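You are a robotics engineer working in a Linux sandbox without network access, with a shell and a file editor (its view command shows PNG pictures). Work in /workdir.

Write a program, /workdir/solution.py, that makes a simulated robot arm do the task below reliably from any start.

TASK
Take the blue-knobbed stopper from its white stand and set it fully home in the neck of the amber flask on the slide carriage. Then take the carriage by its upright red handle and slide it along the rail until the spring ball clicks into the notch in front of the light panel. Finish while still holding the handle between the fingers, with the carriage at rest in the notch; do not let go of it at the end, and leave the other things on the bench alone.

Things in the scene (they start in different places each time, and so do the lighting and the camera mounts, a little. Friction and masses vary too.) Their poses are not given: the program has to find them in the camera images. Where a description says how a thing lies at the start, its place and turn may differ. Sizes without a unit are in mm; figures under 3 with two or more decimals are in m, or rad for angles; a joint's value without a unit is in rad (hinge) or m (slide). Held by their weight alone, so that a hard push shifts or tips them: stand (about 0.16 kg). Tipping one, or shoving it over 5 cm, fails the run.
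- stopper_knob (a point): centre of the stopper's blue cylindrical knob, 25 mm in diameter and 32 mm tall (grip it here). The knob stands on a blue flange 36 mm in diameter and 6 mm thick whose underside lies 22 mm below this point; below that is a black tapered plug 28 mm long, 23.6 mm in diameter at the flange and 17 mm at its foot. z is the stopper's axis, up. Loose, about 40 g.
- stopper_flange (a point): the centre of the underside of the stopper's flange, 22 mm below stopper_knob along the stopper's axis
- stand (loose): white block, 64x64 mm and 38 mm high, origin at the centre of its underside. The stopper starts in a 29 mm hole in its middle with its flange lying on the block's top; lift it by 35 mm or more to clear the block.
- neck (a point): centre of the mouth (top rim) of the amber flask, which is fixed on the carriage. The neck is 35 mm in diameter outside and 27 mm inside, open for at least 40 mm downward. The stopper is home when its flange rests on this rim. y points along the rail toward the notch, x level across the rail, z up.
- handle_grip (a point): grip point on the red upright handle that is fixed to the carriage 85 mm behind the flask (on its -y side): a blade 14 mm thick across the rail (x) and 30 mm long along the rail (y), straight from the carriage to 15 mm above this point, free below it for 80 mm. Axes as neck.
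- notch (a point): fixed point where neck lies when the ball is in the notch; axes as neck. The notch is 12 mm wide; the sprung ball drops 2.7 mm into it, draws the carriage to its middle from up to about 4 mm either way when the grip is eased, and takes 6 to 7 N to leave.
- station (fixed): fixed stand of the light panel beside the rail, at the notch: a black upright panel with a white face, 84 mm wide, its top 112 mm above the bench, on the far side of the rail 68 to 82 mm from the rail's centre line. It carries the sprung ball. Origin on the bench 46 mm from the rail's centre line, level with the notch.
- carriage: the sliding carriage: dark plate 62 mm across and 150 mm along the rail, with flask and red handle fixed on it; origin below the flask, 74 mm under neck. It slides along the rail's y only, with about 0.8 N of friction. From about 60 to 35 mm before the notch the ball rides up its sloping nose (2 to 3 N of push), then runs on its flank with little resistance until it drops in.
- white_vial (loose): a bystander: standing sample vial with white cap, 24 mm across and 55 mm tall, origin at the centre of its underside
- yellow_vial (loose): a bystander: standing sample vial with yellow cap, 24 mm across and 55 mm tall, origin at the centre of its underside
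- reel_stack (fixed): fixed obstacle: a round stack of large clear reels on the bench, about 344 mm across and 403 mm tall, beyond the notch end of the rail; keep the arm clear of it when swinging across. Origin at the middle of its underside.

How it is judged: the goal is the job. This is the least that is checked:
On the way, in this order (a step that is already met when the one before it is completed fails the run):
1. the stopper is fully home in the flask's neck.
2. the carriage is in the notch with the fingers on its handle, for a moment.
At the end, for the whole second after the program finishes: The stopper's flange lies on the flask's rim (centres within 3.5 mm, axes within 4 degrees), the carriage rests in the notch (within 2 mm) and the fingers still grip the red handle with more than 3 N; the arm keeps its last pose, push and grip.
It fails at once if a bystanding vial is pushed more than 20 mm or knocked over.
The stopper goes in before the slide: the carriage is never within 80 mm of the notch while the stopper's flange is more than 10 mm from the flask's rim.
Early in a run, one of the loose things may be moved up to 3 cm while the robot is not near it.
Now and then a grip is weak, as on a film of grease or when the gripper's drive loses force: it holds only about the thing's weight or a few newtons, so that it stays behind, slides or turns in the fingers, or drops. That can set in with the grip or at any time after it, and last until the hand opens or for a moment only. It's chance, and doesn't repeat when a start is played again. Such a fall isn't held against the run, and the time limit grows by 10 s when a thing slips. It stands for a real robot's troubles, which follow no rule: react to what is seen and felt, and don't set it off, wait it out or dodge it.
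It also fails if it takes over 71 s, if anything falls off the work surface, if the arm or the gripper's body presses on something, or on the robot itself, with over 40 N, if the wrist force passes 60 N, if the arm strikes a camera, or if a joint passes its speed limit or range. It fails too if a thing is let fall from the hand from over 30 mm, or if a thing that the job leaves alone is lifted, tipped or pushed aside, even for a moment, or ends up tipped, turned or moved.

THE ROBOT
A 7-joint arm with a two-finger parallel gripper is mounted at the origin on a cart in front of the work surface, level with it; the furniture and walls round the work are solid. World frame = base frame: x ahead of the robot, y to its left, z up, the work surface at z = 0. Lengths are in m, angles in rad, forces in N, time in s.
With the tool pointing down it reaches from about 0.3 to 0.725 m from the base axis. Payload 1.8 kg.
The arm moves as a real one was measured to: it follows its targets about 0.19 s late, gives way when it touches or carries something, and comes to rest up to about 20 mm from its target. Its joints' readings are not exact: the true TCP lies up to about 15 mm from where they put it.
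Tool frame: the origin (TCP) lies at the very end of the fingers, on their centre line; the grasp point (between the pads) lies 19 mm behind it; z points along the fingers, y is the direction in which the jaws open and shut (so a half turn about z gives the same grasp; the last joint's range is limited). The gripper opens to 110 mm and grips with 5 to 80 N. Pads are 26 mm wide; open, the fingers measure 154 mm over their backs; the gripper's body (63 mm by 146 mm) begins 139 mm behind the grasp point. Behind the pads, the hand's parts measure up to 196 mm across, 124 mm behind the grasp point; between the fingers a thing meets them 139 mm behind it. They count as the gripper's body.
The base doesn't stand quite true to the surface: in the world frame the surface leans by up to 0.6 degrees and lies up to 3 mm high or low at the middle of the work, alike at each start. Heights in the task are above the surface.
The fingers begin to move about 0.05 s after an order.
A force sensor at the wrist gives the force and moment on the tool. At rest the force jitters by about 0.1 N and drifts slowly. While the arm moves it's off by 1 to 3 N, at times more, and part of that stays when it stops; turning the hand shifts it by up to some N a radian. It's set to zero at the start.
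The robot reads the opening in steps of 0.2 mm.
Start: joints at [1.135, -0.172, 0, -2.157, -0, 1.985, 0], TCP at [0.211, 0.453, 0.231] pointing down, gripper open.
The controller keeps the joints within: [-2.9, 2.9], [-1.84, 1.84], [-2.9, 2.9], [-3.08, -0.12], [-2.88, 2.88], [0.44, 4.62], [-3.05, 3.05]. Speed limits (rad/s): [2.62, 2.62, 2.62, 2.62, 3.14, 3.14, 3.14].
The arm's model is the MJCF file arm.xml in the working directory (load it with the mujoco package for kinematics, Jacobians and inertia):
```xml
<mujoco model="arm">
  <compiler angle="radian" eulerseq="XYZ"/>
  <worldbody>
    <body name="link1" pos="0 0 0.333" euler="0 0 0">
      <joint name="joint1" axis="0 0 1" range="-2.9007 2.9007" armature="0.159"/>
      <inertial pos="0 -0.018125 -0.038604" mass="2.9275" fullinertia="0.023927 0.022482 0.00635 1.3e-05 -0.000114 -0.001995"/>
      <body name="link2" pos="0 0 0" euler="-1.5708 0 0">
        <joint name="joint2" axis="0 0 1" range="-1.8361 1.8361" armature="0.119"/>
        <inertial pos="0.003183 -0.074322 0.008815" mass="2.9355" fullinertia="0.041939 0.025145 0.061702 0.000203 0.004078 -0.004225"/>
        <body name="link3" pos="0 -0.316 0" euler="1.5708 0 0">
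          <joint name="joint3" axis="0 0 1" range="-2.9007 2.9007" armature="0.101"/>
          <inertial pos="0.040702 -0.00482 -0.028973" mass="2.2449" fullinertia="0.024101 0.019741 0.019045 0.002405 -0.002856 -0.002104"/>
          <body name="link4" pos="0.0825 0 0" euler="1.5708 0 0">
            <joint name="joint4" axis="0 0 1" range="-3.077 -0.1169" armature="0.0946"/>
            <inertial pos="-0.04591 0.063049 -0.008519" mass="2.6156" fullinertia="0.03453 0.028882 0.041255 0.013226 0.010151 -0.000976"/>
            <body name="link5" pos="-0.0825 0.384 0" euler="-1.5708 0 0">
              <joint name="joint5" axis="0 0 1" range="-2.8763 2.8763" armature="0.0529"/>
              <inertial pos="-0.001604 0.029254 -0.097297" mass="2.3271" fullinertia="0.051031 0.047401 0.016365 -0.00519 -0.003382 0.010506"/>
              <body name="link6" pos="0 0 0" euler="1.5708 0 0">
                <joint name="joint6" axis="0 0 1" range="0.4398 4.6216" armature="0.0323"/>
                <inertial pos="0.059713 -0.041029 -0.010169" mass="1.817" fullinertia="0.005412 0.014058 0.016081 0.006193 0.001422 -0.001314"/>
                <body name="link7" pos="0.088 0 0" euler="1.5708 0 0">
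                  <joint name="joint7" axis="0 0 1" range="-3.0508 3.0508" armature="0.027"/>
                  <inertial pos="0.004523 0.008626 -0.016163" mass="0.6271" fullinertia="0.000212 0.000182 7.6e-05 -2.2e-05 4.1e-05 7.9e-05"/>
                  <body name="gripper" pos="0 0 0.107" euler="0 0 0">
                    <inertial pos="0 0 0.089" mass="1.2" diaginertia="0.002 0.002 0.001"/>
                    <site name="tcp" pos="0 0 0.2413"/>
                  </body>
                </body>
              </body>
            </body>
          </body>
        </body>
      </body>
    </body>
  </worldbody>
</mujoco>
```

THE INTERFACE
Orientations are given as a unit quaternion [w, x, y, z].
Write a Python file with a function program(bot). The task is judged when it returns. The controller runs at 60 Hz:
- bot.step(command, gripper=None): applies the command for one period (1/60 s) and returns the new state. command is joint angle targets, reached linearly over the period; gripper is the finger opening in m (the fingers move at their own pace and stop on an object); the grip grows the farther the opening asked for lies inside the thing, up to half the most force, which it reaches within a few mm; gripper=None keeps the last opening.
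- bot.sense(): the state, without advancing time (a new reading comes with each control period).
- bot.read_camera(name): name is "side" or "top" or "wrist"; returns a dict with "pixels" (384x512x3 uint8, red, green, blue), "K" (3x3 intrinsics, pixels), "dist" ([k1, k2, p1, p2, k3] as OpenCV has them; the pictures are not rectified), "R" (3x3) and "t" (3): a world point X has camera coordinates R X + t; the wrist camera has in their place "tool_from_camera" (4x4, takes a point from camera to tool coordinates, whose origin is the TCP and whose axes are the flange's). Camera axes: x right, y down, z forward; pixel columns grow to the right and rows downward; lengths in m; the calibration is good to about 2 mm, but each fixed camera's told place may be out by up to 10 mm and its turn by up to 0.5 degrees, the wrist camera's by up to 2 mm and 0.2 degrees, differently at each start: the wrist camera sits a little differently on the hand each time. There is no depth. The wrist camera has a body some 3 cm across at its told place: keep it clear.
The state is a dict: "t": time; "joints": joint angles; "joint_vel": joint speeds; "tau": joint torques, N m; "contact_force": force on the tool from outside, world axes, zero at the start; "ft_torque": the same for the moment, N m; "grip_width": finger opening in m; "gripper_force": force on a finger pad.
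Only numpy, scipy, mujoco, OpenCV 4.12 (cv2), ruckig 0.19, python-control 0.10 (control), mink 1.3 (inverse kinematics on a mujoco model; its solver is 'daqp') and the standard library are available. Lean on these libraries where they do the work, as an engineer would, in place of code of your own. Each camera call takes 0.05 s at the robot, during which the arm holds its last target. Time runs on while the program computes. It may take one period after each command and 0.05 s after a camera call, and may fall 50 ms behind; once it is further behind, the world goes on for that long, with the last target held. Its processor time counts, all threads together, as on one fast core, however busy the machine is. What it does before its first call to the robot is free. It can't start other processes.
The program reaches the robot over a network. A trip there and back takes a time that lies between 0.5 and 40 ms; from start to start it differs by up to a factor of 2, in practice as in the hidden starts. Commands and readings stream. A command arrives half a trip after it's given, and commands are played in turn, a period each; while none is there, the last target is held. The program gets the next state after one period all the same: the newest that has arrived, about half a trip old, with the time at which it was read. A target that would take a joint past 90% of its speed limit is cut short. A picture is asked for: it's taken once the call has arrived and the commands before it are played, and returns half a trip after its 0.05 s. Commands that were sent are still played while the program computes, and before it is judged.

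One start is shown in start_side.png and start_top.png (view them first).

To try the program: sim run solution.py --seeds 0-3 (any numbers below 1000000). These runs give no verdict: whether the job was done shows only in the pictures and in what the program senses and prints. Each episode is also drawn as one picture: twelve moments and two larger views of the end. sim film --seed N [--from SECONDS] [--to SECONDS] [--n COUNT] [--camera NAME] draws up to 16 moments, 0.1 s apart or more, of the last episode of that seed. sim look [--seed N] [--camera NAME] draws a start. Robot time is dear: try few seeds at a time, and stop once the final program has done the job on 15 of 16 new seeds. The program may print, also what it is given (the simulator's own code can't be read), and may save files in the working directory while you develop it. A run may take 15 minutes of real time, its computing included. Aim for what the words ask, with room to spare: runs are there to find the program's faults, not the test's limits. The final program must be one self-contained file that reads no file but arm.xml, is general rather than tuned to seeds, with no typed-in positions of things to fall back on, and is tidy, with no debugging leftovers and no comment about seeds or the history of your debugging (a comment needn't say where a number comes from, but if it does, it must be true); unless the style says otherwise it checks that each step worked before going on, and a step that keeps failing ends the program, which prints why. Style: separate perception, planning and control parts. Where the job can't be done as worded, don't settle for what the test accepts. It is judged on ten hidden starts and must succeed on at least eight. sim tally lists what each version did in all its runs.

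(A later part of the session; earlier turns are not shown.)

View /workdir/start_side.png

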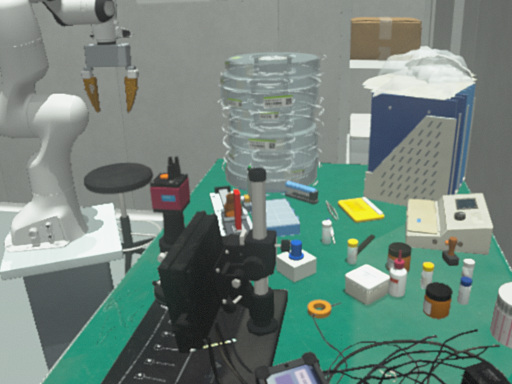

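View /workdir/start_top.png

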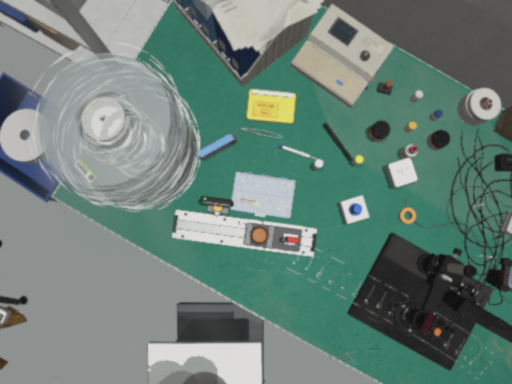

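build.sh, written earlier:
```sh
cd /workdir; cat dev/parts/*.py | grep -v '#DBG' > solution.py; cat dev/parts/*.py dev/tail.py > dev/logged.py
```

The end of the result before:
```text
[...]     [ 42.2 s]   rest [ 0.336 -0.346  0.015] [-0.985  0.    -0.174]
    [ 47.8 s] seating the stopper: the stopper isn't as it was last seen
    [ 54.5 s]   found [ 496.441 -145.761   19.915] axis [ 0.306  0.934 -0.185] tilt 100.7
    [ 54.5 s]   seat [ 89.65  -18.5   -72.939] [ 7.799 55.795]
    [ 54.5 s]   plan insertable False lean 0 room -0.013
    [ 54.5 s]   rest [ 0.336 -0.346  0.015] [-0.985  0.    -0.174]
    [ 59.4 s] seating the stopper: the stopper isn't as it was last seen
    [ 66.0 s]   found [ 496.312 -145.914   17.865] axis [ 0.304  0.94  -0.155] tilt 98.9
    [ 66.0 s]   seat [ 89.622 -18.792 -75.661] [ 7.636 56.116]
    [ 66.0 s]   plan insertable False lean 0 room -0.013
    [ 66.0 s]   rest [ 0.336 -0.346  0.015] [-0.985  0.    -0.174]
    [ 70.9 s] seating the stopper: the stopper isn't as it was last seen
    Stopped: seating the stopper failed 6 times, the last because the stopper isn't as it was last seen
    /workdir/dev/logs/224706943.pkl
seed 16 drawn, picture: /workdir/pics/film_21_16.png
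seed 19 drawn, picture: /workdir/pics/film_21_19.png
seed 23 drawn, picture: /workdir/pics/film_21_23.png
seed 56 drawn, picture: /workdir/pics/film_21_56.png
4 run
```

```bash
cd /workdir; sim film --seed 19 --from 21.3 --to 24 --n 4 --camera wrist; sim film --seed 16 --from 16 --to 21.9 --n 2 --camera wrist; sim film --seed 23 --from 21.3 --to 23.7 --n 4 --camera wrist; ls -t pics | head -3; python - <<'E'
import cv2,glob,os,numpy as np
fs=sorted(glob.glob('/workdir/pics/*.png'),key=os.path.getmtime)[-3:];ims=[cv2.imread(f) for f in fs];print([i.shape for i in ims]);W=max(i.shape[1] for i in ims)
cv2.imwrite('/workdir/dev/m.png',np.vstack([cv2.copyMakeBorder(i,0,0,0,W-i.shape[1],0) for i in ims]))
E
```

View /workdir/dev/m.png

```text
picture: /workdir/pics/part_0_19.png
picture: /workdir/pics/part_1_16.png
picture: /workdir/pics/part_2_23.png
part_2_23.png
part_1_16.png
part_0_19.png
[(900, 1200, 3), (450, 1200, 3), (900, 1200, 3)]
```

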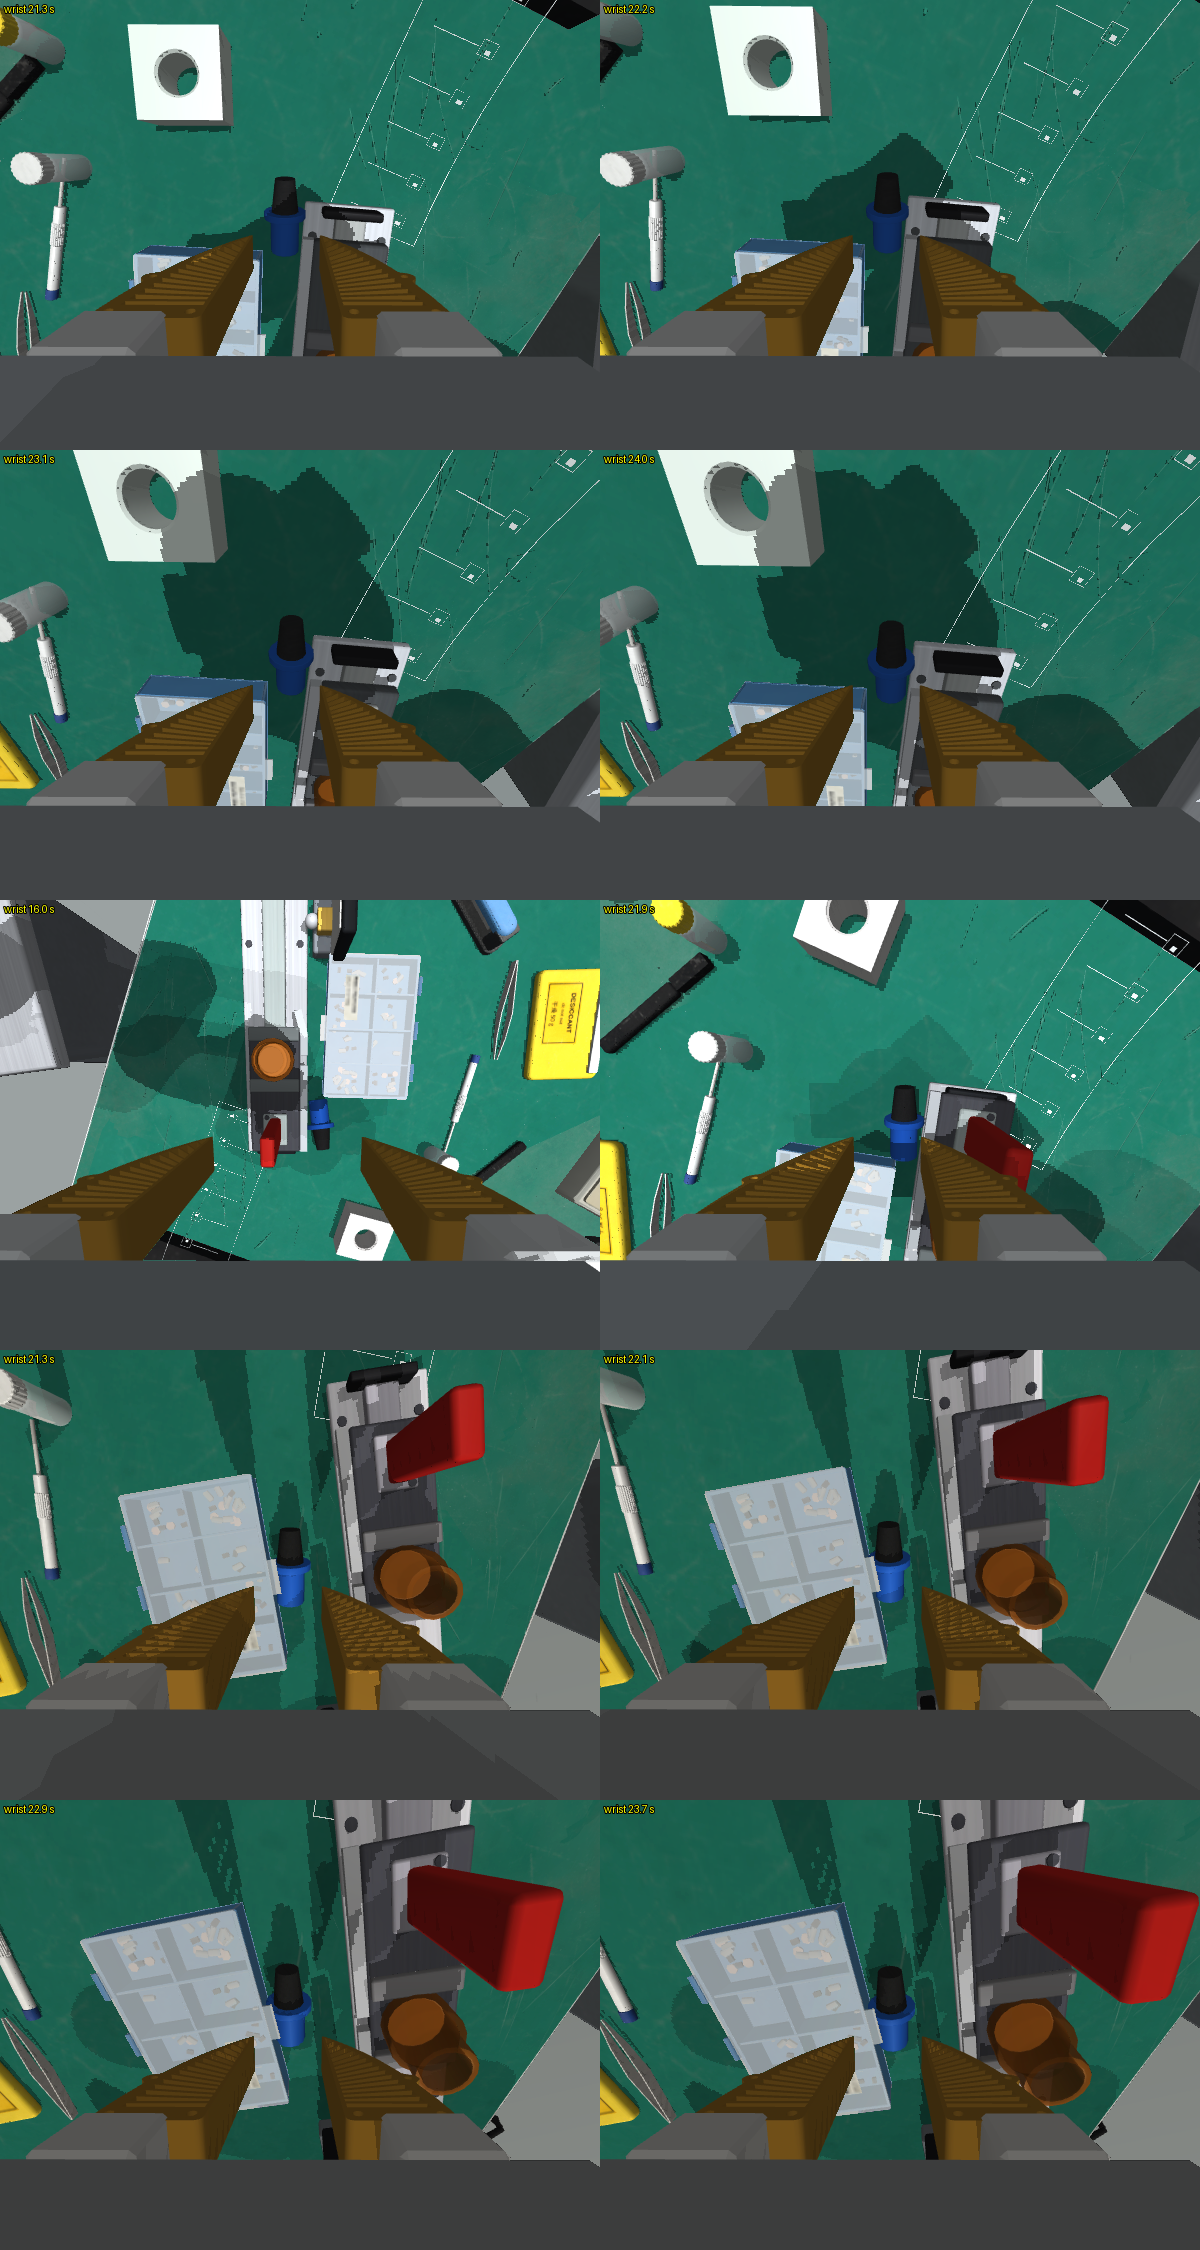

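```bash
cd /workdir; python - <<'E'
import sys;sys.path.insert(0,'/workdir/dev');from ed import sub
sub('1_perception.py',
("FLASK = Shape(","PLUG = np.r_[ring(0.0118, -0.022), ring(0.0085, -0.050)]\nFLASK = Shape("),
("PLUG_LENGTH = 0.028\n","PLUG_LENGTH = 0.028\nSTOPPER_LENGTH = 0.066\n"),
("    def blobs(",'''    def mat_mask(self):
        return cv2.medianBlur(cv2.inRange(self.hsv, (68, 60, 20), (94, 255, 255)), 5) > 0

    def shows_mat(self, points):
        """For each point, whether the green mat shows where it would be in the picture."""
        pixels = np.rint(self.pixels_of(points)).astype(int)
        inside = np.all((pixels >= 0) & (pixels < self.hidden.shape[::-1]), axis=1)
        columns, rows = (pixels * inside[:, None]).T
        return inside & self.mat_mask()[rows, columns]

    def blobs('''),
('''        mat = cv2.medianBlur(cv2.inRange(view.hsv, (68, 60, 20), (94, 255, 255)), 5)
        ticks = np.arange(-1, 1, self.CELL)
        cells = np.stack(np.broadcast_arrays(ticks[:, None], ticks[None, :], 0.0), axis=-1)
        pixels = view.pixels_of(cells.reshape(-1, 3)).reshape(*cells.shape[:2], 2).astype(np.float32)
        mat = cv2.remap(mat, pixels, None, cv2.INTER_NEAREST) > 0
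        mat[ticks < 0] = False
        bench = cv2.fillConvexPoly(np.zeros(mat.shape, np.uint8), cv2.convexHull(cv2.findNonZero(mat.view(np.uint8))), 1)
''','''        xs, ys = np.arange(0, 1.1, self.CELL), np.arange(-0.9, 0.7, self.CELL)
        self.corner = np.array([xs[0], ys[0]])
        mat = view.shows_mat(box(xs, ys, (0.0,))).reshape(len(xs), len(ys))
        bench = np.zeros(mat.shape, np.uint8)
        cv2.fillConvexPoly(bench, cv2.convexHull(cv2.findNonZero(mat.astype(np.uint8))), 1)
'''),
("        rows, columns = np.clip((points[:, :2] + 1) / self.CELL, 0, len(self.to_tall) - 1).astype(int).T\n","        cells = np.rint((points[:, :2] - self.corner) / self.CELL).astype(int)\n        rows, columns = cells.clip(0, np.array(self.to_tall.shape) - 1).T\n"),
("    return np.array([[x, y, z] for x in xs for y in ys for z in zs])","    return np.stack(np.meshgrid(xs, ys, zs, indexing=\"ij\"), axis=-1).reshape(-1, 3)"),
('''    def misfit(self, pose, offsets=None):
        """How far, in pixels, each outline point lies outside the shape's silhouette."""
''','''    def misfit(self, pose, offsets=None):
        """How far, in pixels, each outline point lies outside the shape's silhouette."""
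        return self.outside(self.shape.parts, pose, offsets)

    def outside(self, parts, pose, offsets=None):
'''),("        for part in self.shape.parts:\n            points","        for part in parts:\n            points"),
('''def locate_stopper(''','''def without_plug(outline, stopper):
    """Seen from the plug's side, the plug cuts into the blue patch: that edge is left out."""
    to_camera = outline.view.camera_pose()[:3, 3] - stopper[:3, 3]
    own = outline.outside([PLUG], stopper) > 4
    if angle_between(to_camera, stopper[:3, 2]) < 1.45 or own.sum() < 25:
        return outline
    return Outline(outline.view, outline.shape, outline.rays[own])


def locate_stopper('''),
("    pose, misfit = fit_stopper(outlines, guess, shift_spread, tilt_spread)","    pose, misfit = fit_stopper([without_plug(o, guess) for o in outlines], guess, shift_spread, tilt_spread)"),
('''    pose, misfit = upright if upright[1] < other[1] + 0.05 else other
    return pose if misfit < GOOD_FIT else None''','''    if upright[1] < other[1] + 0.05:
        return upright[0] if upright[1] < GOOD_FIT else None
    return locate_stopper(views, other[0], (0.01,) * 3, (0.2, 0.2))'''))

p='/workdir/dev/parts/2_planning.py';s=open(p).read()
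a=s.index("def knob_grasp");b=s.index("def tilt_of")
s=s[:a]+'''@dataclass
class Grasp:
    kind: str
    tool: np.ndarray        # in the stopper's frame
    width: float
    opening: float          # on the way down

    def half_turned(self):
        return Grasp(self.kind, self.tool @ pose_of(rotation=turn([0, 0, np.pi])), self.width, self.opening)


def knob_grasp(pitch=0.0):
    """Jaws along the stopper's x; the hand pitched from its axis towards its y."""
    along_axis = -0.016 + TIP_CLEARANCE + PAD_HALF_WIDTH * np.sin(pitch)
    past_axis = max(0.0, 0.015 - TIP_CLEARANCE - PAD_HALF_WIDTH * abs(np.cos(pitch)))
    tool = pose_of((0, -past_axis, along_axis), turn([-pitch, 0, 0]) @ HAND_AXES)
    return Grasp("knob", tool, KNOB_WIDTH, 0.036 if pitch else 0.05)


def end_grasp(tilt):
    """From straight above, by both ends: this fits where the stopper lies alongside something."""
    axes = turn([-tilt, 0, 0]) @ HAND_AXES @ turn([0, 0, np.pi / 2])
    return Grasp("ends", pose_of((0, -0.009, 0.016 - STOPPER_LENGTH / 2), axes), STOPPER_LENGTH, STOPPER_LENGTH + 0.014)


'''+s[b:]
a=s.index("    # Spheres (x, y");b=s.index("class Path:")
s=s[:a]+'''    # Spheres (x, y, z, radius) in the tool frame. A finger's y is measured from its pad.
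    BODY = np.array([(0, -0.062, -0.165, 0.036), (0, 0.062, -0.165, 0.036), (0, 0, -0.175, 0.040),
                     (0.064, 0, -0.221, 0.025), (0, 0, -0.250, 0.060), (0, 0, -0.340, 0.100)])
    FINGER = np.array([(0, 0.003, -0.012, 0.013), (0, 0.009, -0.055, 0.017), (0, 0.015, -0.100, 0.021)])
    SMALL_THINGS_HEIGHT = 0.06
    BASE_RADIUS = 0.22
    MARGIN = 0.01

    def __init__(self, bench, slide, stand, kinematics, joints):
        self.bench, self.slide, self.kinematics, self.joints = bench, slide, kinematics, joints
        # Upright posts (x, y, top, radius): the flask, the handle, the light panel and the stand.
        self.posts = np.array([(*slide.neck[:3, 3], 0.024),
                               (*place(slide.neck, (0, HANDLE_GRIP[1], HANDLE_TOP)), 0.017),
                               (*place(slide.notch, (0.075, 0, 0.015)), 0.043),
                               (*stand[:2], slide.bench_height + 0.038, 0.045)])
        # The map overstates tall things: an upright hand may come as near them as it does at the stand.
        at_stand = pose_of(stand, hand_at(slide)[:3, :3])
        self.least_upright_gap = min(0.0, self.gap(at_stand, self.BODY)) - self.MARGIN

    def fingers(self, opening):
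        finger = self.FINGER + (0, opening / 2, 0, 0)
        return np.r_[finger, finger * (1, -1, 1, 1)]

    def gap(self, tool, spheres, small_things=True):
        """The least gap between these spheres and the things on the bench, or the robot's base."""
        centres, radii = place(tool, spheres[:, :3]), spheres[:, 3]
        to_anything, to_tall = self.bench.room(centres)
        offsets = centres[:, None] - self.posts[:, :3]
        beside_posts = np.hypot(offsets[..., 0], offsets[..., 1]) - self.posts[:, 3]
        to_posts = np.hypot(beside_posts.clip(0), offsets[..., 2].clip(0)).min(1)
        distances = [to_tall, to_posts, np.hypot(*centres[:, :2].T) - self.BASE_RADIUS]
        if small_things:
            above = centres[:, 2] - self.slide.bench_height - self.SMALL_THINGS_HEIGHT
            distances.append(np.hypot(to_anything, above.clip(0)))
        return (np.min(distances, axis=0) - radii).min()

    def hand_gap(self, stopper, grasp):
        return self.gap(stopper @ grasp.tool, np.r_[self.BODY, self.fingers(grasp.opening)])

    def reachable(self, tool):
        return self.kinematics.reach(tool, self.joints) is not None

    def safe_upright(self, tool):
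        return self.gap(tool, self.BODY) > self.least_upright_gap and self.reachable(tool)

    def can_lean(self, stopper):
        """Whether the lying stopper can be given the leaning grasp where it is."""
        return self.hand_gap(stopper, LEANING_GRASP) > self.MARGIN / 2 and self.reachable(stopper @ LEANING_GRASP.tool)

    def grasp_from_above(self, stopper, views, blocked):
        """The grasp with the barest mat under its fingertips; kinds in `blocked` come last."""
        def merit(grasp):
            tool = stopper @ grasp.tool
            tip = box((-0.012, 0, 0.012), grasp.opening / 2 + np.array([0, 0.004, 0.008]), (0.0,))
            tips = place(tool, np.r_[tip, tip * (1, -1, 1)])
            bare = np.any([view.shows_mat(tips) for view in views], axis=0).mean()
            squeeze = min(0.0, self.gap(tool, self.fingers(grasp.opening), small_things=False))
            wrist_turn = abs(self.kinematics.reach(tool, self.joints)[6] - self.joints[6])
            return bare + squeeze / 0.02 - 0.02 * wrist_turn - 2 * blocked.count(grasp.kind)

        tilt = tilt_of(stopper)
        if tilt > RESTING_TILT + 0.5:
            raise Failure("the stopper stands on its head, where its knob can't be gripped")
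        grasps = [knob_grasp(tilt)] + ([end_grasp(tilt)] if abs(tilt - np.pi / 2) < 0.4 else [])
        grasps = [g for grasp in grasps for g in (grasp, grasp.half_turned()) if self.safe_upright(stopper @ g.tool)]
        if not grasps:
            raise Failure("the stopper lies where the hand can't safely reach it")
        return max(grasps, key=merit)

    def resting_place(self, near, grasp):
        """Where on the bare mat, and which way round, to lay the stopper for the leaning grasp."""
        ticks = np.arange(-0.3, 0.3, 0.02)
        spots = box(near[0] + ticks, near[1] + ticks, (self.slide.bench_height + 0.015,))
        spots = spots[(self.bench.room(spots)[0] > 0.04) & (np.abs(np.hypot(*spots[:, :2].T) - 0.52) < 0.13)]
        options = []
        for spot, heading in itertools.product(spots, np.arange(16) * np.pi / 8):
            pose = pose_of(spot, turn(UP * heading) @ turn([RESTING_TILT, 0, 0]))
            room = min(self.hand_gap(pose, LEANING_GRASP), self.hand_gap(pose, end_grasp(RESTING_TILT)))
            if room > self.MARGIN:
                options.append((room, pose))
        for _, pose in sorted(options, key=lambda option: -option[0]):
            if self.hand_gap(pose, grasp) > self.MARGIN and self.reachable(pose @ grasp.tool) and self.can_lean(pose):
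                return pose
        raise Failure("there is no room on the bench to stand the fallen stopper up")

    def insertion_heading(self, grasp):
        """The turn about the neck that leaves the leaning hand enough room."""
        held = np.linalg.inv(grasp.tool)
        tools = {heading: tool_for_gap(self.slide, held, heading, 0.0) for heading in np.arange(-12, 12) * np.pi / 12}
        rooms = {heading: self.gap(tool, self.BODY) for heading, tool in tools.items()}
        for heading in sorted(tools, key=lambda heading: 0.02 * abs(heading) - min(rooms[heading], 0.07)):
            if rooms[heading] > self.MARGIN and self.reachable(tools[heading]):
                return heading
        raise Failure("there is no room for the hand to lean beside the flask")


'''+s[b:]
s=s.replace("def tilt_of","LEANING_GRASP = knob_grasp(MOST_LEAN)\n\n\ndef tilt_of").replace("(0.8, 0.8, 0.8, 0.8, 1.1, 1.1, 1.8)","(0.9, 0.9, 0.9, 0.9, 1.4, 1.4, 2.2)").replace("length, 1.0, 2.0)","length, 1.0, 2.2)")
open(p,'w').write(s)

p='/workdir/dev/parts/5_task.py';s=open(p).read()
a=s.index("    def fetch_stopper");b=s.index("    def lift(")
s=s[:a]+'''    def fetch_stopper(self):
        """Pick the stopper up by its knob; if it lies badly, first move it to where that can be done."""
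        if tilt_of(self.stopper) < 0.1:
            self.stopper, self.heading = pose_of(self.stopper[:3, 3], self.slide.neck[:3, :3]), 0.0
            self.pick_up(knob_grasp(), tilt_spread=0.005)
            return
        planner = self.rescue_planner()
        self.stopper, grasp = with_level_jaws(self.stopper), LEANING_GRASP
        if tilt_of(self.stopper) <= MOST_LEAN:
            grasp = planner.grasp_from_above(self.stopper, self.search_views, self.blocked_grasps)
        elif tilt_of(self.stopper) > RESTING_TILT + 0.15 or not planner.can_lean(self.stopper):
            first_grasp = planner.grasp_from_above(self.stopper, self.search_views, self.blocked_grasps)
            resting_place = planner.resting_place(self.stopper[:3, 3], first_grasp)
            self.say(f"  {first_grasp.kind} rest {resting_place[:3,3]} {resting_place[:3,2]}") #DBG
            self.pick_up(first_grasp, tilt_spread=0.05)
            self.lay_down(resting_place)
        self.heading = planner.insertion_heading(grasp)
        self.say(f"  heading {np.degrees(self.heading):.0f}") #DBG
        self.pick_up(grasp, tilt_spread=0.1)

    def pick_up(self, grasp, tilt_spread):
        """Look closely, grip the stopper and lift it. If the grip is poor, put it back."""
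        arm = self.arm
        self.pose_in_doubt, self.grasp = True, grasp
        arm.opening = max(self.OPEN, grasp.opening)
        self.travel_to(shifted(self.stopper @ grasp.tool, 0.05 * UP))
        stopper = locate_stopper([arm.look()], self.stopper, (0.006, 0.006, 0.003), (tilt_spread,) * 2)
        if stopper is None:
            raise Setback("the stopper isn't as it was last seen")
        self.say(f"  stopper {stopper[:3,3]*1e3} change {(stopper-self.stopper)[:3,3]*1e3} {np.degrees(turn_between(self.stopper,stopper))}") #DBG
        self.stopper, tool = stopper, stopper @ grasp.tool
        arm.opening = grasp.opening
        arm.move(shifted(tool, 0.035 * UP), speed=0.08)
        if arm.lower(tool, speed=0.045, force=4.0):
            arm.settle(tolerance=0.0012)
        elif (arm.pose - tool)[2, 3] > 0.005:
            self.blocked_grasps.append(grasp.kind)
            self.rise(self.TRAVEL_HEIGHT)
            raise Setback("a fingertip met something on the way to the stopper")
        tool = arm.aim
        if not (arm.grip(grasp.width) and self.lift()):
            if self.in_hand():
                arm.lower(tool, speed=0.08, force=4.0)
                arm.hold(0.15, touching=True)
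            self.let_go()
            raise Setback("the grip on the stopper was poor")

    def let_go(self):
        self.arm.set_fingers(self.grasp.opening, touching=True, speed=0.1)

'''+s[b:]
open(p,'w').write(s)
sub('5_task.py',("def lift(self, grasp):","def lift(self):"),
('''        arm = self.arm

        def failing():
            return not arm.holds(KNOB_WIDTH)
''','''        arm, start = self.arm, self.arm.aim

        def failing():
            return not arm.holds(self.grasp.width)
'''),("arm.move(shifted(grasp, 0.015 * UP)","arm.move(shifted(start, 0.015 * UP)"),("shifted(grasp, (height - grasp[2, 3]) * UP)","shifted(start, (height - start[2, 3]) * UP)"),
("spread=(0.002, 0.003, 0.001))","spread=(0.002, 0.003, 0.002))"),
('''    def dropped(self):
        return not self.arm.spans(KNOB_WIDTH)
''','''    def in_hand(self):
        return self.arm.spans(self.grasp.width)

    def dropped(self):
        return not self.in_hand()
'''),("turning or arm.spans(KNOB_WIDTH)","turning or self.in_hand()"),("        if not self.arm.spans(KNOB_WIDTH):\n            if self.pose","        if not self.in_hand():\n            if self.pose"),
("        arm.set_fingers(self.OPEN, touching=True, speed=0.06)\n","        self.let_go()\n        self.rise(self.TRAVEL_HEIGHT)\n"),
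("        self.held = None ","        self.grasp = knob_grasp()\n        self.held = None "),
("        self.search_angles =","        self.search_views = []\n        self.blocked_grasps = []    # the kinds of grasp at which a fingertip met something\n        self.search_angles ="),
("        views = [look_from(","        self.search_views = [look_from("),("locate_fallen_stopper(views, knob)","locate_fallen_stopper(self.search_views, knob)"))
sub('../tail.py',("if 'INJECT' in globals(): g","if bot.sense()['t'] > 69.5: raise RuntimeError('dev time limit')\n            if 'INJECT' in globals(): g"))
E
sh dev/build.sh; cat > dev/t_plan.py <<'E'
import pickle,glob,time
exec(open('solution.py').read())
np.set_printoptions(precision=2,suppress=True,linewidth=200)
for f in sorted(glob.glob('dev/logs/*.pkl'))[1:]:
    log,pics=pickle.load(open(f,'rb'));k=Kinematics();V=[View(c,s,k) for n,c,s in pics];s=spot_slide(V[1]);O=[]
    for i in (1,2,3):
        O+=trace_slide(V[i],s);s,k.reading_offsets=calibrate(O,s,k.reading_offsets)
    st=spot_stopper_on_stand(V[0]);t0=time.time();P=RescuePlanner(BenchMap(V[0]),s,st,k,V[2].readings);t0=time.time()-t0
    h=P.insertion_heading(LEANING_GRASP);out=''
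    for az in np.arange(8)*np.pi/4:
        p=with_level_jaws(pose_of(place(s.neck,(.062,-.09,-.082)),s.neck[:3,:3]@turn(UP*az)@turn([np.radians(100),0,0])))
        try:
            if P.can_lean(p): out+='I'
            else: g=P.grasp_from_above(p,V[1:3],[]);t=time.time();r=P.resting_place(p[:3,3],g);t=time.time()-t;out+=g.kind[0]
        except Failure as e: out+='X'+str(e)[:14]
    print(f[-13:],'head',round(np.degrees(h)),out,r[:3,3],r[:3,2],round(P.hand_gap(r,LEANING_GRASP),3),round(t0,2),round(t,2),round(P.least_upright_gap,3))
E
OMP_NUM_THREADS=1 python dev/t_plan.py;python dev/t_f.py dev/logs/224418131.pkl 8 14
```

```text
222881116.pkl head 15 ekkkekkk [ 0.28 -0.3   0.01] [ 0.38  0.91 -0.17] 0.015 0.18 0.53 -0.01
222882951.pkl head -75 ekkkekkk [ 0.28 -0.31  0.01] [ 0.38  0.91 -0.17] 0.018 0.07 0.78 -0.01
222883507.pkl head 15 Xthere is no roXthere is no roXthere is no roXthere is no roeXthere is no roXthere is no roe [ 0.45 -0.34  0.01] [ 0.7   0.7  -0.17] 0.016 0.04 0.47 -0.01
222991592.pkl head -90 ekkkeekk [ 0.49 -0.36  0.02] [ 0.91  0.38 -0.17] 0.022 0.07 0.64 -0.01
222991649.pkl head 15 ekkkekkk [ 0.34 -0.34  0.02] [-0.98  0.   -0.17] 0.028 0.05 0.8 -0.01
222994534.pkl head 15 ekkkeekk [ 0.36 -0.33  0.01] [-0.98  0.   -0.17] 0.025 0.05 0.81 -0.01
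222998470.pkl head 30 ekkkeekk [ 0.34 -0.34  0.02] [-0.98  0.   -0.17] 0.026 0.05 0.86 -0.01
223014578.pkl head 15 ekkkeekk [ 0.35 -0.33  0.02] [-0.98  0.   -0.17] 0.023 0.05 1.28 -0.01
223063726.pkl head -90 ekkkekkk [ 0.3  -0.33  0.01] [-0.98  0.   -0.17] 0.016 0.05 0.63 -0.01
223071347.pkl head 15 ekkkeekk [ 0.33 -0.32  0.02] [-0.98  0.   -0.17] 0.01 0.08 1.04 -0.01
223072794.pkl head -75 ekkkekkk [ 0.33 -0.34  0.01] [-0.98  0.   -0.17] 0.015 0.08 0.94 -0.01
224316197.pkl head 15 ekkkekkk [ 0.34 -0.34  0.01] [-0.98  0.   -0.17] 0.016 0.06 0.78 -0.01
224321268.pkl head -90 ekkkeekk [ 0.38 -0.32  0.01] [-0.98  0.   -0.17] 0.023 0.25 1.28 -0.01
224418131.pkl head 15 ekkkeekk [ 0.35 -0.33  0.02] [-0.98  0.   -0.17] 0.025 0.15 0.75 -0.01
224683532.pkl head 15 ekkkekkk [ 0.27 -0.32  0.02] [ 0.38  0.91 -0.17] 0.014 0.04 1.01 -0.01
224706943.pkl head 15 ekkkekkk [ 0.33 -0.33  0.02] [-0.98  0.   -0.17] 0.02 0.05 0.55 -0.01
[ 0.597 -0.173  0.04 ] (array([ 0.594, -0.17 ,  0.048]), array([ 0.92 , -0.392,  0.002]), np.float64(89.88550301418204), np.float64(0.40335841322524))
[ 0.354 -0.329  0.04 ] (array([ 0.35 , -0.333,  0.013]), array([-0.995,  0.036, -0.092]), np.float64(95.28213257360284), np.float64(0.49733425736834663))
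```

```bash
cd /workdir; python - <<'E'
import sys;sys.path.insert(0,'/workdir/dev');from ed import sub
sub('2_planning.py',('''            room = min(self.hand_gap(pose, LEANING_GRASP), self.hand_gap(pose, end_grasp(RESTING_TILT)))
            if room > self.MARGIN:
''','''            room = self.gap(pose @ LEANING_GRASP.tool, spheres)
            if room > self.MARGIN:
'''),("        options = []\n","        plug = np.r_[place(np.linalg.inv(LEANING_GRASP.tool), (0, 0, -0.04)), 0.015]\n        spheres, options = np.vstack([self.BODY, self.fingers(LEANING_GRASP.opening), plug]), []\n"),
("self.hand_gap(pose, grasp) > self.MARGIN and","self.hand_gap(pose, grasp) > 0 and"))
E
sh dev/build.sh;OMP_NUM_THREADS=1 python dev/t_plan.py | head -5; cat dev/logged.py dev/drop.py > dev/dropped.py; sim run dev/dropped.py --seeds 19,16,23 | grep -v " cal "
```

```text
222881116.pkl head 15 ekkkekkk [ 0.26 -0.34  0.01] [ 0.38  0.91 -0.17] 0.018 0.42 0.21 -0.01
222882951.pkl head -75 ekkkekkk [ 0.24 -0.35  0.01] [ 0.7   0.7  -0.17] 0.02 0.06 0.2 -0.01
222883507.pkl head 15 ekkkekke [ 0.47 -0.34  0.01] [ 0.91  0.38 -0.17] 0.012 0.12 0.42 -0.01
222991592.pkl head -90 ekkkeekk [ 0.49 -0.36  0.02] [ 0.91  0.38 -0.17] 0.022 0.06 0.23 -0.01
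222991649.pkl head 15 ekkkekkk [ 0.34 -0.34  0.02] [-0.98  0.   -0.17] 0.028 0.05 0.49 -0.01
seed 19: ran (27.55 s, 1.22 s of it while the program computed)
  peaks (forces smoothed over 0.04 s; joint_speed as a share of its limit): {'wrist_N': 2.84, 'joint_speed': 0.48}
  printed:
    [  0.0 s] finding the things: done
    [  4.9 s] surveying the slide: done
    [  6.9 s]   stopper [ 536.342 -390.904   57.604] change [-1.228 -2.357 -1.683] [-0.006 -0.031  0.   ]
    [ 10.2 s] seating the stopper: the grip on the stopper was poor
    [ 14.2 s]   found [ 534.534 -390.405   59.225] axis [-0.002  0.002  1.   ] tilt 0.2
    [ 14.2 s]   seat [ 139.5   -224.493  -59.088] [-0.326 -0.051]
    [ 16.5 s]   stopper [ 534.473 -390.37    58.246] change [-0.061  0.035 -0.978] [-0.025 -0.095  0.   ]
    [ 19.0 s]   held [ 0.155 -1.958 -8.16 ] [ 0.307 -0.001] w 19.9 f 40.0
    [ 19.7 s]   held [-0.107 -1.891 -6.533] [0.293 0.124] w 19.9 f 40.0
    INJECT drop 21.4583 0.05338121074767218
    [ 22.2 s] seating the stopper: the stopper fell from the fingers
    [ 25.8 s]   found [ 479.745 -220.909   46.891] axis [-0.051  0.755 -0.654] tilt 130.8
    [ 25.8 s]   seat [ 58.375 -84.185 -35.006] [-10.76   42.053]
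    Stopped: the stopper stands on its head, where its knob can't be gripped
    /workdir/dev/logs/225107596.pkl
seed 16: ran (62.94 s, 1.01 s of it while the program computed)
  peaks (forces smoothed over 0.04 s; joint_speed as a share of its limit): {'wrist_N': 6.62, 'joint_speed': 0.66}
  printed:
    [  0.0 s] finding the things: done
    [  4.9 s] surveying the slide: done
    [  6.7 s]   stopper [ 529.412 -442.893   59.917] change [-0.744 -2.131  0.619] [-0.008  0.037 -0.   ]
    [  9.2 s]   held [-0.362 -1.307 -8.25 ] [0.205 0.019] w 21.6 f 40.0
    [  9.9 s]   held [-0.336 -1.194 -7.998] [-0.237 -0.131] w 21.6 f 40.0
    INJECT drop 11.9 0.12551637545585687
    [ 12.7 s] seating the stopper: the stopper fell from the fingers
    [ 16.5 s]   found [ 481.669 -325.946   13.859] axis [-0.365 -0.923 -0.124] tilt 97.1
    [ 16.5 s]   seat [  62.916 -108.889  -79.94 ] [-14.046 -55.081]
    [ 16.5 s]   ends rest [ 0.322 -0.346  0.014] [-0.985  0.    -0.174]
    [ 20.4 s]   stopper [ 480.591 -322.519   14.856] change [-1.078  3.428  0.996] [ 0.917 -0.249 -0.848]
    [ 22.8 s]   held [ 0.065 15.427 -7.125] [ 0.217 56.792] w 63.5 f 40.0
    [ 23.5 s]   held [ 0.026 15.378 -7.125] [ 0.313 56.792] w 63.5 f 40.0
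    [ 31.1 s] the stopper is laid down for a better grip
    [ 31.1 s]   heading -90
    [ 35.0 s]   stopper [ 316.62  -346.407   14.033] change [-4.85   0.029 -3.1  ] [ 0.103  0.812 -0.582]
    [ 37.5 s]   held [ 2.257 -0.972  1.318] [-44.857  -0.122] w 20.7 f 40.0
    [ 38.1 s]   held [ 2.257 -0.996  1.217] [-44.676  -0.242] w 20.7 f 40.0
    [ 43.9 s]   held [ 2.453 -0.944  1.204] [-45.409  -0.339] w 20.7 f 40.0
    [ 43.9 s]   neck moved [-0.282  2.911  2.604] travel 150.89
    [ 46.6 s]   inserted [ 0.695 -0.379  3.149] [-1.633  0.739  0.862]
    [ 52.2 s]   neck moved [ 0.191 -2.807 -1.719] travel 153.48
    [ 52.2 s]   seat [-0.435 -0.52   1.   ] [0.217 0.477]
    [ 52.2 s] seating the stopper: done
    [ 53.1 s]   neck moved [ 0.063 -0.133 -0.56 ] travel 153.55
    [ 58.3 s]   neck moved [-0.289  0.141  0.137] travel 26.32
    [ 58.3 s]   slip -0.2 force [-1.284 -0.239  1.984]
    [ 61.0 s]   neck moved [-0.07   0.02  -0.367] travel -0.13
    [ 61.0 s]   slip -0.2 force [0.504 0.739 0.136]
    [ 61.4 s]   neck moved [ 0.042 -0.005  0.03 ] travel -0.16
    [ 61.4 s]   end force [0.407 0.427 0.316] w 12.1 f 40.0
    [ 61.4 s] sliding the carriage: done
    /workdir/dev/logs/225205269.pkl
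seed 23: ran (61.61 s, 1.09 s of it while the program computed)
  peaks (forces smoothed over 0.04 s; joint_speed as a share of its limit): {'wrist_N': 7.1, 'joint_speed': 0.67}
  printed:
    [  0.0 s] finding the things: done
    [  4.8 s] surveying the slide: done
    [  6.6 s]   stopper [ 471.588 -417.136   60.612] change [-0.826 -1.598  0.461] [-0.086  0.027  0.   ]
    [  9.1 s]   held [-0.216 -0.744 -8.124] [0.25 0.02] w 21.6 f 40.0
    [  9.8 s]   held [-0.469 -0.857 -7.245] [-0.356  0.107] w 21.6 f 40.0
    INJECT drop 11.7167 0.13222390050392718
    [ 12.5 s] seating the stopper: the stopper fell from the fingers
    [ 16.3 s]   found [ 476.144 -150.511   12.907] axis [ 0.649  0.733 -0.205] tilt 101.9
    [ 16.3 s]   seat [ 62.386 -23.3   -79.549] [29.155 47.952]
    [ 16.3 s]   knob rest [ 0.256 -0.351  0.015] [ 0.985 -0.    -0.174]
    [ 19.7 s]   stopper [ 475.112 -149.863   14.154] change [-1.032  0.648  1.247] [-1.404  1.244  0.001]
    [ 22.2 s]   held [-2.431 -0.582 -5.696] [56.955 -0.07 ] w 21.8 f 40.0
    [ 22.9 s]   held [-2.403 -0.861 -5.76 ] [56.956 -0.089] w 21.8 f 40.0
    [ 30.9 s] the stopper is laid down for a better grip
    [ 30.9 s]   heading 15
    [ 35.1 s]   stopper [ 259.328 -353.648   16.673] change [ 2.26  -2.895 -1.427] [0.146 0.242 0.829]
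    [ 37.5 s]   held [ 1.751 -0.102  1.767] [-44.325  -0.04 ] w 20.5 f 40.0
    [ 38.2 s]   held [ 1.757 -0.146  1.586] [-44.507  -0.095] w 20.5 f 40.0
    [ 43.5 s]   held [ 1.831 -0.321  1.649] [-44.659  -0.162] w 20.5 f 40.0
    [ 43.5 s]   neck moved [-0.321 -2.379  0.612] travel 164.55
    [ 46.2 s]   inserted [ 0.998 -1.105  3.341] [-1.339  0.772 -1.169]
    [ 50.9 s]   neck moved [-0.015 -0.21  -0.126] travel 164.76
    [ 50.9 s]   seat [ 1.127 -0.715  1.113] [0.187 0.838]
    [ 50.9 s] seating the stopper: done
    [ 51.5 s]   neck moved [-0.054 -0.102 -0.089] travel 164.87
    [ 57.0 s]   neck moved [-0.034  0.128 -0.283] travel 25.71
    [ 57.0 s]   slip -0.2 force [-0.997  0.338  1.088]
    [ 59.7 s]   neck moved [-0.024  0.023 -0.399] travel 0.10
    [ 59.7 s]   slip -0.2 force [-0.229  1.348  0.241]
    [ 60.1 s]   neck moved [ 0.     0.019 -0.051] travel 0.11
    [ 60.1 s]   end force [-0.22   1.106  0.189] w 12.1 f 40.0
    [ 60.1 s] sliding the carriage: done
    /workdir/dev/logs/225193203.pkl
seed 16 drawn, picture: /workdir/pics/film_24_16.png
seed 19 drawn, picture: /workdir/pics/film_24_19.png
seed 23 drawn, picture: /workdir/pics/film_24_23.png
3 run
```

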